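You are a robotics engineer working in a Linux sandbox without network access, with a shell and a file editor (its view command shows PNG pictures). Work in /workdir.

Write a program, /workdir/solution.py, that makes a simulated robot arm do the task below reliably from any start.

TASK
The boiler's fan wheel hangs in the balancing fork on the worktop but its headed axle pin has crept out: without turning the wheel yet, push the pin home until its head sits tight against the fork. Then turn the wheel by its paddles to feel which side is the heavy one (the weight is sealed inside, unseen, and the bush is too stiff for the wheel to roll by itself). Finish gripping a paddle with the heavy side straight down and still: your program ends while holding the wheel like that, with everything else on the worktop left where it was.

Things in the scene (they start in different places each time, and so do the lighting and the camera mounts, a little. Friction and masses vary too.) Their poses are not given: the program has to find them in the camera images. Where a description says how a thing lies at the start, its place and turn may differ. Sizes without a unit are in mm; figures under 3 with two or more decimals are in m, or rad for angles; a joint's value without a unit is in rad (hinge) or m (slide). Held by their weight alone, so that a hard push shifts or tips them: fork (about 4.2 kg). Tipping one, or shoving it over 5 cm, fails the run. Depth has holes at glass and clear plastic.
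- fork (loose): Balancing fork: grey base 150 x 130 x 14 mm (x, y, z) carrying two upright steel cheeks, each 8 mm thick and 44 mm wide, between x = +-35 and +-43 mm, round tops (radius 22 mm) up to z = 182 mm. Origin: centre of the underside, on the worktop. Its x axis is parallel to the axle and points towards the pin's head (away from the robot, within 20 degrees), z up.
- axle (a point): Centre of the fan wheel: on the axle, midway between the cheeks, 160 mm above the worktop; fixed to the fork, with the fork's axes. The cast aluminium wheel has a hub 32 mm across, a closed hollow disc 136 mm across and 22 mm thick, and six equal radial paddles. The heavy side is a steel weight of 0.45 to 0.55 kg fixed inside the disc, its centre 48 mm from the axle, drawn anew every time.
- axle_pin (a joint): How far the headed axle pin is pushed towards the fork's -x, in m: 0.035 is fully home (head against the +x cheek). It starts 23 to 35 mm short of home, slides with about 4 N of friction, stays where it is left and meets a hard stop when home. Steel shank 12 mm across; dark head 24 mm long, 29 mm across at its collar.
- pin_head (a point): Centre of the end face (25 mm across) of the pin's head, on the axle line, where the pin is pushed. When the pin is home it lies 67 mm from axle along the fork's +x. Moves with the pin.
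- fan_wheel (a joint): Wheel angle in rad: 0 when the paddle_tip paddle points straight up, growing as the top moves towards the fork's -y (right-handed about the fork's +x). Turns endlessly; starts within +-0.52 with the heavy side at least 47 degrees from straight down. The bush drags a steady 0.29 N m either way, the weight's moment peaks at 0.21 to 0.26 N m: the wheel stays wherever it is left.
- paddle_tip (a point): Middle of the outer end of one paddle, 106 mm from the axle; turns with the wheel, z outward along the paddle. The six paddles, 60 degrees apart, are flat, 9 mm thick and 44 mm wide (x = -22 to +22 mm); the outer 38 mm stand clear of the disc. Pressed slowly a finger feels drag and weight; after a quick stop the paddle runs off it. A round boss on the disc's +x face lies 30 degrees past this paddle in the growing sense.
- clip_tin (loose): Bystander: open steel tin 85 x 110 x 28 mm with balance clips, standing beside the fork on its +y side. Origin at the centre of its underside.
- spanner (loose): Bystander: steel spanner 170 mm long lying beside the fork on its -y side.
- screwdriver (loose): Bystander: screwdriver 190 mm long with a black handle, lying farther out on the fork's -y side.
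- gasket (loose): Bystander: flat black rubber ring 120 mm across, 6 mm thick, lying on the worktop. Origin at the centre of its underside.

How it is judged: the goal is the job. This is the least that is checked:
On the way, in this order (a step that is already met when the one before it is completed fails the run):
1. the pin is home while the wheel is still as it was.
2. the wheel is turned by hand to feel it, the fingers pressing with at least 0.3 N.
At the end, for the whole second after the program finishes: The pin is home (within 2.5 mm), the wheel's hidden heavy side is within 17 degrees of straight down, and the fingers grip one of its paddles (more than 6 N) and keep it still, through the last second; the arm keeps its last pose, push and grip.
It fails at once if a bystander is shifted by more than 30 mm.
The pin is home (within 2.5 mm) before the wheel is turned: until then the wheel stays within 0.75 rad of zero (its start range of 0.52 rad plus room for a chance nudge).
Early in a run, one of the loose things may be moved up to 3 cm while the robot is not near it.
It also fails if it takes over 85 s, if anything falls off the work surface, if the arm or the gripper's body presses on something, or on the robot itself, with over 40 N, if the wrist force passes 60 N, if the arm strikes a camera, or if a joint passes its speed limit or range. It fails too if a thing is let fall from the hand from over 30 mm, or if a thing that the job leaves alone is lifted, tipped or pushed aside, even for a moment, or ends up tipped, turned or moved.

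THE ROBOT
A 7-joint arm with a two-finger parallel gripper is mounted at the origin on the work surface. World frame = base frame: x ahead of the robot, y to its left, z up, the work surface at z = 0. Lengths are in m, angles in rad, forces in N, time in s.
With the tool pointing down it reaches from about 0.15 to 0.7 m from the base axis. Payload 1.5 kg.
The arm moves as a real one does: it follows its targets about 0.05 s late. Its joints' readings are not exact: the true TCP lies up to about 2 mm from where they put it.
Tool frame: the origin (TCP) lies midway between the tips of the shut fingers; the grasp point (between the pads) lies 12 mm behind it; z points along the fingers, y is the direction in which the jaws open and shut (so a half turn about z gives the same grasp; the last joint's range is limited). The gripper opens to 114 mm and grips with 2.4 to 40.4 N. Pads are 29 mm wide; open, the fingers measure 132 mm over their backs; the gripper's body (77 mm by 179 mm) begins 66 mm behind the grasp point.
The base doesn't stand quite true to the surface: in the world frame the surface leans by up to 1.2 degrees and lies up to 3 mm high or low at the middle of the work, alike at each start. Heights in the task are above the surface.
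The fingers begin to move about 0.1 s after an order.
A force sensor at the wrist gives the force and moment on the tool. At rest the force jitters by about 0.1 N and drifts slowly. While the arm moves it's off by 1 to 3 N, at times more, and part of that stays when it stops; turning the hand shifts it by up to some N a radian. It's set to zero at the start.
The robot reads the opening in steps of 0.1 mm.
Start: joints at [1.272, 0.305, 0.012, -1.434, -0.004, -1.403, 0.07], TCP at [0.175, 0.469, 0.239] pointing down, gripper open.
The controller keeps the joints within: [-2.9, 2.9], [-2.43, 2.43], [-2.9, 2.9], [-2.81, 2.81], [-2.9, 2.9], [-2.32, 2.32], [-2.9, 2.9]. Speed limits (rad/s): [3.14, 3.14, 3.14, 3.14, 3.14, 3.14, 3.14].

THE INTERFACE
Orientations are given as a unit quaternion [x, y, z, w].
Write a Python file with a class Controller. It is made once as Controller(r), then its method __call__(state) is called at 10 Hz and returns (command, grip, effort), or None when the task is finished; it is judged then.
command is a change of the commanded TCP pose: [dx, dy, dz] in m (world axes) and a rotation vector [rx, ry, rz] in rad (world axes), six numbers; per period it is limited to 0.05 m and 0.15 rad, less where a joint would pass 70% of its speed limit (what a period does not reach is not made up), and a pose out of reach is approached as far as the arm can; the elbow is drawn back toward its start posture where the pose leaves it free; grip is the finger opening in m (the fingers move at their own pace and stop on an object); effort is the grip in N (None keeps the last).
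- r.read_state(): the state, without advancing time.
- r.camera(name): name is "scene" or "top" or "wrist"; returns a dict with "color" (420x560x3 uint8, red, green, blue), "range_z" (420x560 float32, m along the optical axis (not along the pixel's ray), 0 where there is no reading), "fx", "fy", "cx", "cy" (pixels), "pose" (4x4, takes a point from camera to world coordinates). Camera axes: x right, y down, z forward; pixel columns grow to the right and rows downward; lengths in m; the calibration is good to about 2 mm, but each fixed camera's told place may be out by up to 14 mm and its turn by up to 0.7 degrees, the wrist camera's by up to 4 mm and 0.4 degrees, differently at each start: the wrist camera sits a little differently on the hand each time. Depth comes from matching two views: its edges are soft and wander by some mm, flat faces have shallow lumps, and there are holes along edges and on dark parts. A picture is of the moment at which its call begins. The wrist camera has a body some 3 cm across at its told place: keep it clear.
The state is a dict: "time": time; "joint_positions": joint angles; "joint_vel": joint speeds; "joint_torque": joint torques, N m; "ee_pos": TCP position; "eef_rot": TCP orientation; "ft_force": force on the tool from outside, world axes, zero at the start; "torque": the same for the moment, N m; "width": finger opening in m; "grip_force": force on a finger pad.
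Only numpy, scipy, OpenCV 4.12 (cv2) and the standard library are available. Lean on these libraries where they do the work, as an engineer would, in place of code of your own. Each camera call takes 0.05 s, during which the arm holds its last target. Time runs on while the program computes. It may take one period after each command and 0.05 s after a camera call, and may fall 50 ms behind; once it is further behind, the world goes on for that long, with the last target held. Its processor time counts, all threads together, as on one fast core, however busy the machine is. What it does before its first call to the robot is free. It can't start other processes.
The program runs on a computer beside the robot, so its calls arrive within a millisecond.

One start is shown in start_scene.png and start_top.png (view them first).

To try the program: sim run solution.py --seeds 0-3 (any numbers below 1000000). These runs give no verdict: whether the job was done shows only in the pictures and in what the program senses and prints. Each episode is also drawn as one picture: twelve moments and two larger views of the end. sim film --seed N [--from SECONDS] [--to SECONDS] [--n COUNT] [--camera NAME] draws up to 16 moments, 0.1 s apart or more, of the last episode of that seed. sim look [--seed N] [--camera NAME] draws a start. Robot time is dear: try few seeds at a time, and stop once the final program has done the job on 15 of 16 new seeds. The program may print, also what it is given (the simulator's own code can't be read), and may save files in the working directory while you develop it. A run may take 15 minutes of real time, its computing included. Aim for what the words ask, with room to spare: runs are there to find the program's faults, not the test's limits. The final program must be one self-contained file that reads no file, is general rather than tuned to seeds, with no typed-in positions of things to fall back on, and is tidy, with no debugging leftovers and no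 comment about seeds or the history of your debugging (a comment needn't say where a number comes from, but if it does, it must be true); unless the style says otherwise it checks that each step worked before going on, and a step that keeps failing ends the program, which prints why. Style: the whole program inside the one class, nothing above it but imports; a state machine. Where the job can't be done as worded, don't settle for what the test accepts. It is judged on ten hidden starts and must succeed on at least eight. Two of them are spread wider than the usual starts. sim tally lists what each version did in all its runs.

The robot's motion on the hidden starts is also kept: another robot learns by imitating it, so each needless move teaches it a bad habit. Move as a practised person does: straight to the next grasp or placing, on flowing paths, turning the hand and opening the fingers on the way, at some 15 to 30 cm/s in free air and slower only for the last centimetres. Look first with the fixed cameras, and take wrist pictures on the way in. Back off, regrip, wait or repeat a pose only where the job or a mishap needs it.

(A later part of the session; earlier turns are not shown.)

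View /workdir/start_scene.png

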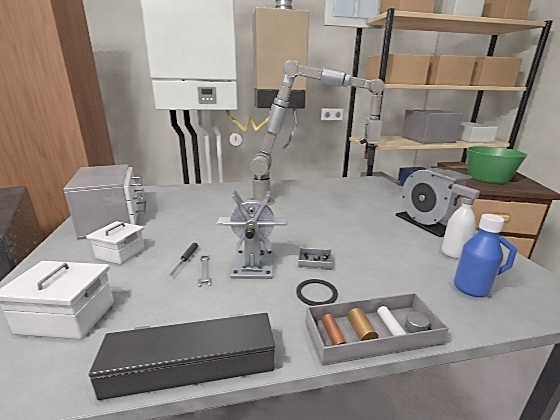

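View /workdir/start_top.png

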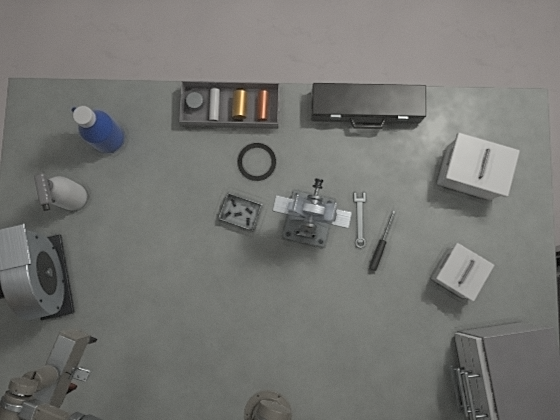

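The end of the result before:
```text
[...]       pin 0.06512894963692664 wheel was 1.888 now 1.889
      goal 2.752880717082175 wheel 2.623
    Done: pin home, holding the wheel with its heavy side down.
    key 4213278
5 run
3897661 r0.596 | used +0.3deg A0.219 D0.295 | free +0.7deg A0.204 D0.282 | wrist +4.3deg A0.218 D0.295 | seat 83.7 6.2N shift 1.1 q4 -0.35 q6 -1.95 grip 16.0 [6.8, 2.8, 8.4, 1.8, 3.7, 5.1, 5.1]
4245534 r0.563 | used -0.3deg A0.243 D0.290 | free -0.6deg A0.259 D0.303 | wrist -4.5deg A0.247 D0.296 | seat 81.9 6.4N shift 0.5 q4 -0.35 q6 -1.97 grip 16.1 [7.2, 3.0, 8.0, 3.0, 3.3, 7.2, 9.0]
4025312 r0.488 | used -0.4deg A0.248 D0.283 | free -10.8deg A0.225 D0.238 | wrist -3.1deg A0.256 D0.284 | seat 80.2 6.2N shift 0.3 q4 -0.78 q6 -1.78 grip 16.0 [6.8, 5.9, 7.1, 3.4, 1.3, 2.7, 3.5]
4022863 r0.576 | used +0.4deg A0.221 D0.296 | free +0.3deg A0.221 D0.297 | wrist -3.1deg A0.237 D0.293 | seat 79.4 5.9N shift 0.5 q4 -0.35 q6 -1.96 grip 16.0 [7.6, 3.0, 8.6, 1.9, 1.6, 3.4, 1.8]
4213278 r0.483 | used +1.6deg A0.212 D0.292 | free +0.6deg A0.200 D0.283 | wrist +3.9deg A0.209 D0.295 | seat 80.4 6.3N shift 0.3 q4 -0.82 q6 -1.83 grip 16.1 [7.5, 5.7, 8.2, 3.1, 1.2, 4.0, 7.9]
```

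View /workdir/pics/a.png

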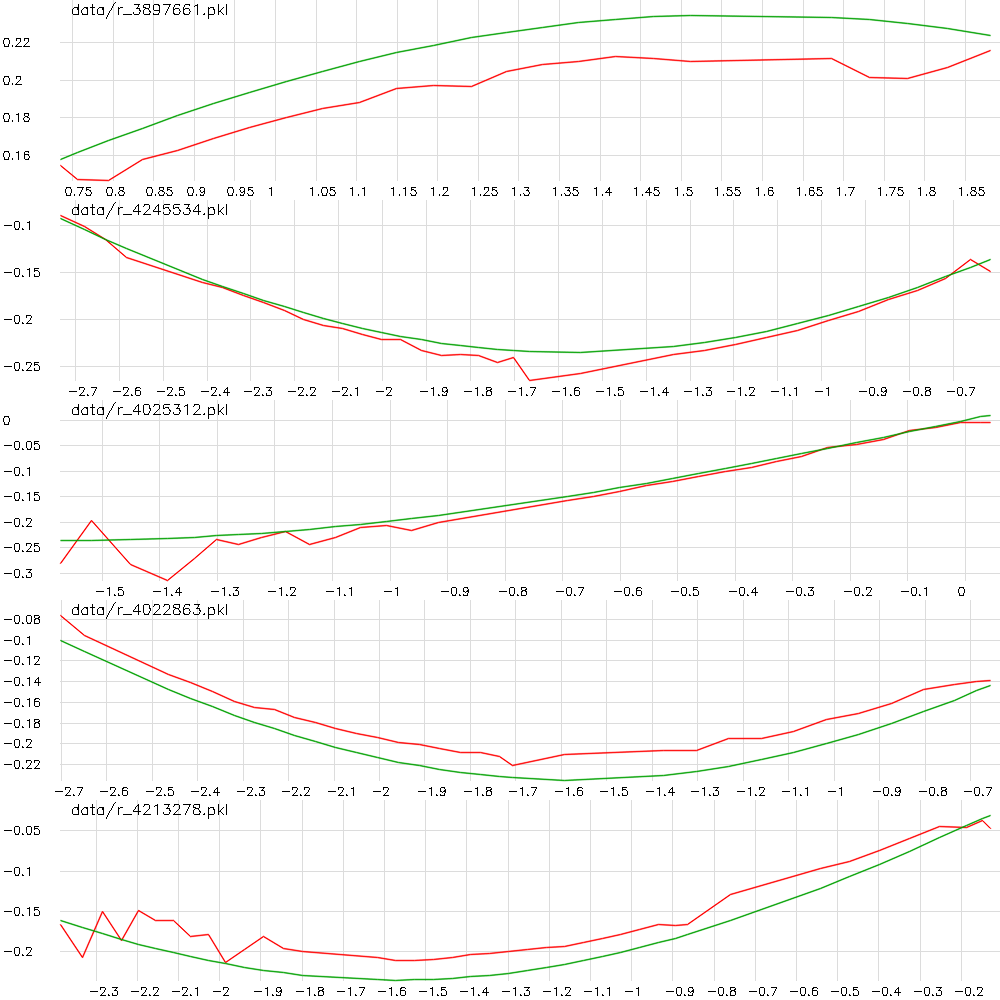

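```bash
cd /workdir; cat solution.py | sed -n 1,420p; awk 'length>104' solution.py
```

```text
import cv2
import numpy as np
from scipy.optimize import least_squares
from scipy.spatial.transform import Rotation


class Controller:
    """Seats the axle pin, feels for the wheel's heavy side and holds that side down.

    A state machine: self.state is the method run each period. A state moves the
    reference pose (self.pos, self.rot), and __call__ makes the arm follow it.

    locate -> approach -> descend -> push_pin -> go_to_paddle -> inspect -> stroke
    -> (further strokes as needed) -> go_to_grip -> close -> align -> hold.
    A failed step leads through withdraw back to approach.

    "Local" points are in the fork's axes, with the origin at the wheel's centre.
    A stroke turns the wheel in a sense (+1 or -1); a paddle's "lead" is its angle
    from straight up, counted in that sense.
    """

    # Fork, wheel and pin
    AXLE_HEIGHT = 0.160
    TIP_RADIUS = 0.106
    PADDLE_HALF = 0.0045
    PADDLE_STEP = np.pi / 3
    PIN_HOME = 0.067
    PIN_TRAVEL = 0.035
    PIN_FRICTION = 4.0
    DRAG = 0.29
    WEIGHT_MOMENT = 0.235

    # Robot
    DT = 0.1
    LAG = 0.055
    SHOULDER = np.array([0.0, 0.0, 0.202])
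    HAND_LENGTH = 0.319      # wrist centre to TCP
    WRIST_REACH = 0.798      # shoulder to wrist centre, elbow still a little bent
    FINGER_HALF_WIDTH = 0.0145
    FINGER_THICKNESS = 0.009

    # Motion
    TRAVEL_SPEED = 0.28
    ACCEL = 0.6
    TURN_RATE = 0.8
    VIEW_POINT = (-0.01, 0.07, 0.145)        # local TCP for the first wrist picture
    PIN_SEAT = PIN_HOME + FINGER_HALF_WIDTH  # local x of the TCP with the pin home
    PIN_LEVEL = -0.005       # local z of the TCP at the pin
    PIN_LEAN = 0.17          # keeps the gripper's body off the paddles at the pin
    CLEAR_RADIUS = 0.135     # the TCP passes over the paddles on this circle
    STROKE_DEPTH = 0.012     # overlap of fingers and paddle at the top of a stroke
    STROKE_GAP = 0.013       # air between fingers and paddle before a stroke
    STROKE_LEAD = 0.84       # a stroke stays within this angle of straight up
    FEEL_RATE = 0.45
    STROKE_RATE = 0.7
    GRIP_RADIUS = 0.083
    GRIP_TILT = 0.62         # a gripped paddle stays within this angle of straight up
    LAST_TURN = 0.14         # left by the strokes for the gripping hand to make
    OPENING = 0.036

    # Forces and patience
    SEAT_FORCE = 1.2         # above the pin's friction; little more would shift the fork
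    BLOCKED_FORCE = 14.0
    GRIP_EFFORT = 16.0
    COMPLIANCE = 0.0005      # m given way for each N of side load
    MAX_TRIES = 3
    MAX_STROKES = 9
    TIME_LIMIT = 82.0

    def __init__(self, r):
        self.r = r
        self.now = r.read_state()
        self.pos = np.array(self.now["ee_pos"])
        self.rot = Rotation.from_quat(self.now["eef_rot"])
        self.step = np.zeros(6)      # last change of the reference pose
        self.give = np.zeros(3)      # how far the hand has given way to side loads
        self.opening = self.now["width"]
        self.path = []
        self.readings = []           # wrist forces since the present state began
        self.tare = np.zeros(3)

        self.axle = None             # world position of the wheel's centre
        self.fork = None             # rotation from the fork's axes to the world's
        self.pin_seated = False
        self.pin_forces = [self.PIN_FRICTION]
        self.wheel = 0.0             # angle of one paddle, not wrapped
        self.paddle = 0.0            # angle of the worked paddle less self.wheel
        self.goal = None             # self.wheel with the heavy side down
        self.felt = []               # (wheel angle, sense, moment needed, its uncertainty)

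        self.strokes = 0
        self.sense = 1
        self.next_sense = None
        self.first_lead = self.last_lead = self.lead = self.gap = self.rate = 0.0

        self.failures = {}
        self.state = self.locate

    def __call__(self, state):
        self.now = state
        self.readings.append(state["ft_force"])
        pos, rot = self.pos, self.rot
        correction = self.correction()
        if state["time"] > self.TIME_LIMIT:
            self.stop("out of time")
        else:
            self.state()
        if self.state is None:
            return None
        self.step = np.r_[self.pos - pos, (self.rot * rot.inv()).as_rotvec()]
        return self.step + correction, self.opening, self.GRIP_EFFORT

    # ------------------------------------------------------------------ states

    def locate(self):
        """Find the fork from above and set off for a point that overlooks it."""
        if not self.look_from_top():
            self.retry("the top camera does not show the wheel")
            return
        view = self.world(self.VIEW_POINT)
        climb = np.r_[(self.pos[:2] + view[:2]) / 2, view[2]]
        self.opening = 0.0
        self.plan([climb, view], self.hand(), blend=0.2, end_speed=0.16)
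        self.enter(self.approach)

    def approach(self):
        """Take a wrist picture in passing, then curve down behind the pin's head."""
        if self.follow():
            return
        self.opening = 0.0
        if self.look_from_wrist() is None:
            self.start_over("the wrist camera does not show the wheel")
        elif self.pin_seated:
            self.next_move()
        else:
            x = self.PIN_SEAT + self.PIN_TRAVEL + 0.010
            corners = [[x, 0, self.CLEAR_RADIUS], [x, 0, self.PIN_LEVEL]]
            self.plan(self.world(corners), self.hand(lean=self.PIN_LEAN), blend=0.11)
            self.enter(self.descend)

    def descend(self):
        if self.bumped():
            self.start_over("the hand met something on its way to the pin")
        elif not self.follow():
            self.zero_force()
            self.enter(self.push_pin)

    def push_pin(self):
        """Slide the pin in with the edge of the shut fingers until it meets its stop."""
        to_go = self.local(self.now["ee_pos"])[0] - self.PIN_SEAT
        x = self.local(self.pos)[0]
        if to_go > 0.009 and self.touch() > 1.0:
            self.pin_forces.append(self.touch())
        at_stop = to_go <= 0.009 and self.touch() > np.median(self.pin_forces) + self.SEAT_FORCE
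        fork_giving = to_go < -0.009 and self.touch() > 1.0
        if at_stop or fork_giving:
            self.pin_seated = True
            start = self.choose_stroke()
            corners = [[x + 0.018, 0, 0], [x + 0.010, start[1], start[2]], start]
            self.plan(self.world(corners), self.hand(), blend=0.045)
            self.enter(self.go_to_paddle)
        elif self.blocked() or to_go < -0.009:
            self.start_over("the pin's stop was not felt where it should be")
        else:
            x -= np.interp(to_go, [0.007, 0.018], [0.008, 0.045]) * self.DT
            self.place(self.world([x, 0, self.PIN_LEVEL]), self.hand(lean=self.PIN_LEAN))

    def go_to_paddle(self):
        if self.bumped():
            self.start_over("the hand met something on its way to a paddle")
        elif not self.follow():
            self.zero_force()
            self.enter(self.inspect)

    def inspect(self):
        """Beside the paddle: check the pin and the wheel's angle by eye."""
        pin_end = self.look_from_wrist()
        if pin_end is None:
            self.start_over("the wrist camera does not show the wheel")
        elif pin_end > self.PIN_HOME + 0.001:
            self.pin_seated = False
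            self.start_over("the pin's head stands off the fork")
        else:
            self.first_lead = self.lead = self.sense * (self.wheel + self.paddle)
            self.last_lead = self.STROKE_LEAD
            if self.goal is not None:
                goal_lead = self.sense * (self.goal + self.paddle)
                self.last_lead = min(self.last_lead, goal_lead - self.LAST_TURN)
            self.gap = self.sense * (self.local(self.pos) - self.stroke_point(self.lead))[1]
            self.rate = 0.0
            self.enter(self.stroke)

    def stroke(self):
        """Push a paddle over the top with the back of a finger, feeling the moment."""
        self.feel()
        if self.lifting_weight():
            self.last_lead = min(self.last_lead, self.lead + 0.04)
        if self.blocked():
            self.start_over("the wheel does not give way")
        elif self.lead >= self.last_lead:
            self.finish_stroke()
        else:
            self.rate = min(self.FEEL_RATE if self.goal is None else self.STROKE_RATE,
                            self.rate + 0.25, 0.15 + 4 * (self.last_lead - self.lead))
            travel = self.rate * self.DT * self.TIP_RADIUS
            closing = np.clip(self.gap, -travel, travel)
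            self.gap -= closing
            self.lead = min(self.last_lead, self.lead + (travel - closing) / self.TIP_RADIUS)
            self.place(self.world(self.stroke_point(self.lead, self.gap)), self.hand())

    def go_to_grip(self):
        """Open the fingers once clear of the paddles and slide them over the chosen one."""
        if np.linalg.norm(self.local(self.pos)[1:]) > self.TIP_RADIUS:
            self.opening = self.OPENING
        if self.bumped():
            self.start_over("the hand met something on its way to the grip")
        elif not self.follow():
            self.zero_force()
            self.opening = 0.0
            self.enter(self.close)

    def close(self):
        if self.gripping():
            turn = self.goal - self.wheel
            periods = int(np.ceil(1.5 * abs(turn) / self.STROKE_RATE / self.DT)) + 2
            angles = self.wheel + self.paddle + turn * self.ease(np.linspace(0, 1, periods + 1)[1:])
            self.path = [(self.world(self.polar(self.GRIP_RADIUS, angle)), self.hand(tilt=angle))
                         for angle in angles]
            self.enter(self.align)
        elif len(self.readings) > 15:
            self.start_over("the fingers did not close on the paddle")

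    def align(self):
        """Turn the gripped paddle the rest of the way."""
        self.track_grip()
        if self.blocked():
            self.start_over("the gripped wheel does not give way")
        elif not self.follow():
            self.enter(self.hold)

    def hold(self):
        """End once the hand has come to rest with the paddle in its grip."""
        self.track_grip()
        if len(self.readings) < 3:
            return
        if not self.gripping():
            self.start_over("the paddle slipped from the grip")
        elif abs(self.goal - self.wheel) > 0.1:
            self.start_over("the wheel did not reach its angle")
        else:
            print("Done: pin home, holding the wheel with its heavy side down.")
            self.state = None

    def withdraw(self):
        """After a mishap: let go, back away and rise over the wheel for a new look."""
        if self.now["width"] < self.opening - 0.005 and len(self.readings) < 10:
            return
        x, y, z = self.local(self.pos)
        height = self.VIEW_POINT[2]
        if x > 0.035:
            corners = [[x + 0.015, y, z + 0.005], [x + 0.015, y, height]]
        else:
            corners = [self.polar(height, np.arctan2(-y, z))]
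        # Each new look is from a little higher, so that it is a different one.
        corners.append([-0.02, 0, height + 0.01 * min(sum(self.failures.values()), 4)])
        self.plan(self.world(corners), self.hand())
        self.enter(self.approach)

    # ------------------------------------------------------------- transitions

    def enter(self, state):
        """Switch state and run it at once, so that the motion does not pause."""
        self.state = state
        self.readings = []
        state()

    def stop(self, why):
        print(f"Giving up: {why}.")
        self.state = None

    def retry(self, why):
        """Count a failure; the same one too often ends the program."""
        self.failures[why] = self.failures.get(why, 0) + 1
        if self.failures[why] >= self.MAX_TRIES:
            self.stop(why)
            return False
        print(f"Trying again: {why}.")
        return True

    def start_over(self, why):
        if self.retry(why):
            if self.state in (self.close, self.align, self.hold):
                self.opening = self.OPENING
            self.enter(self.withdraw)

    def finish_stroke(self):
        if self.lifting_weight():
            # The other way is easier and shorter: feel the wheel that way instead.
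            self.felt = []
            self.next_sense = -self.sense
        else:
            self.goal = self.estimate_goal()
        self.strokes += 1
        self.next_move()

    def choose_stroke(self):
        """Pick the sense and the paddle with the longest run; return the local point behind it."""
        if self.goal is not None:
            self.next_sense = 1 if self.goal > self.wheel else -1
        elif self.next_sense is None:
            # Nothing is known yet: take the uppermost paddle over the top.
            self.next_sense = -1 if self.wrap(self.wheel, self.PADDLE_STEP) > 0 else 1
        self.sense = self.next_sense
        rearmost = -self.STROKE_LEAD - 0.06
        lead = rearmost + (self.sense * self.wheel - rearmost) % self.PADDLE_STEP
        self.paddle = self.sense * lead - self.wheel
        return self.stroke_point(lead, self.STROKE_GAP)

    def choose_grip(self):
        """Angle of a paddle that can be gripped and taken to the goal, or None."""
        if self.goal is None:
            return None
        turn = self.goal - self.wheel
        halfway = self.wrap(self.wheel + turn / 2, self.PADDLE_STEP)
        if abs(halfway) + abs(turn) / 2 > self.GRIP_TILT and abs(turn) > 2 * self.LAST_TURN:
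            return None
        return halfway - turn / 2

    def next_move(self):
        """Go for the grip if one paddle can make the remaining turn, else stroke again."""
        lift = self.above(self.local(self.pos)[1] + self.sense * 0.012)
        angle = self.choose_grip()
        if angle is not None:
            self.paddle = angle - self.wheel
            corners = self.over_wheel(lift, self.polar(self.CLEAR_RADIUS, angle))
            corners.append(self.polar(self.GRIP_RADIUS, angle))
            self.plan(self.world(corners), self.hand(tilt=angle))
            self.enter(self.go_to_grip)
        elif self.strokes < self.MAX_STROKES:
            start = self.choose_stroke()
            corners = self.over_wheel(lift, self.above(start[1])) + [start]
            self.plan(self.world(corners), self.hand())
            self.enter(self.go_to_paddle)
        else:
            self.stop("the heavy side could not be found and brought down")

    # ----------------------------------------------------------------- feeling

    def zero_force(self):
        """Take the wrist sensor's offset from the free move that has just ended."""
        self.tare = np.median(self.readings[-8:], axis=0)

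    def force(self):
        """Force on the tool in the fork's axes."""
        return self.fork.inv().apply(self.now["ft_force"] - self.tare)

    def touch(self):
        """Force pressing on the fingers; the pad reading is the mean of the two."""
        return 2 * self.now["grip_force"]

    def blocked(self):
        return np.linalg.norm(self.force()) > self.BLOCKED_FORCE

    def bumped(self):
        """Contact in a free move, once the fingers have left what they last pushed."""
        return self.blocked() or (len(self.readings) > 4 and self.touch() > 3.0)

    def gripping(self):
        return (abs(self.now["width"] - 2 * self.PADDLE_HALF) < 0.004
                and self.now["grip_force"] > 0.6 * self.GRIP_EFFORT)

    def track_grip(self):
        """The gripped paddle lies where the hand is."""
        _, y, z = self.local(self.now["ee_pos"])
        self.wheel = np.arctan2(-y, z) - self.paddle

    def feel(self):
        """Follow the pushed paddle and record the moment that the finger puts on the wheel.

        The finger reading gives the normal force; the noisier wrist sensor adds the friction.
        """
        _, y, z = self.local(self.now["ee_pos"])
        ahead = -self.sense * y + self.FINGER_THICKNESS
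        on_face = ahead > -self.PADDLE_HALF
        up = z if on_face else np.sqrt(max(self.TIP_RADIUS ** 2 - ahead ** 2, 0.0))
        radius = np.hypot(ahead, up)
        lead = np.arctan2(ahead, up) + np.arcsin(self.PADDLE_HALF / radius)
        if self.touch() < 0.05 or lead < self.first_lead:
            return
        self.wheel = self.sense * lead - self.paddle
        if on_face:
            friction = self.force() @ self.polar(1.0, self.sense * lead)
            moment, noise = self.touch() * radius - friction * self.PADDLE_HALF, 0.015
        else:
            moment, noise = self.touch() * up + self.force()[2] * ahead, 0.015 - 0.4 * ahead
        # Leave out the wheel's getting under way, and the top, where the contact point jumps.
        if lead > self.first_lead + 0.1 and abs(lead) > 0.08:
            self.felt.append((self.wheel, self.sense, moment, noise))

    def lifting_weight(self):
        """Whether the first stroke set off clearly harder than the bush alone would make it."""
        if self.strokes > 0 or len(self.felt) < 2:
            return False
        return min(sample[2] for sample in self.felt[:2]) > self.DRAG + 0.35 * self.WEIGHT_MOMENT

    def estimate_goal(self):
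        """Fit moment = drag + sense * weight * sin(wheel - goal); None if it is not clear."""
        if len(self.felt) < 8:
            return None
        wheel, sense, moment, noise = np.array(self.felt).T

        def misfit(p):
            goal, weight, drag = p
            return np.r_[(drag + sense * weight * np.sin(wheel - goal) - moment) / noise,
                         (weight - self.WEIGHT_MOMENT) / 0.015, (drag - self.DRAG) / 0.007]

        fits = [least_squares(misfit, [wheel.mean() + offset, self.WEIGHT_MOMENT, self.DRAG],
                              loss="soft_l1", max_nfev=15)
                for offset in np.pi / 4 * np.array([-3, -1, 1, 3])]
        best = min(fits, key=lambda fit: fit.cost)
                     for pos, share in zip(at(np.interp(ticks, time, s)), np.interp(ticks, time, turned))]
```

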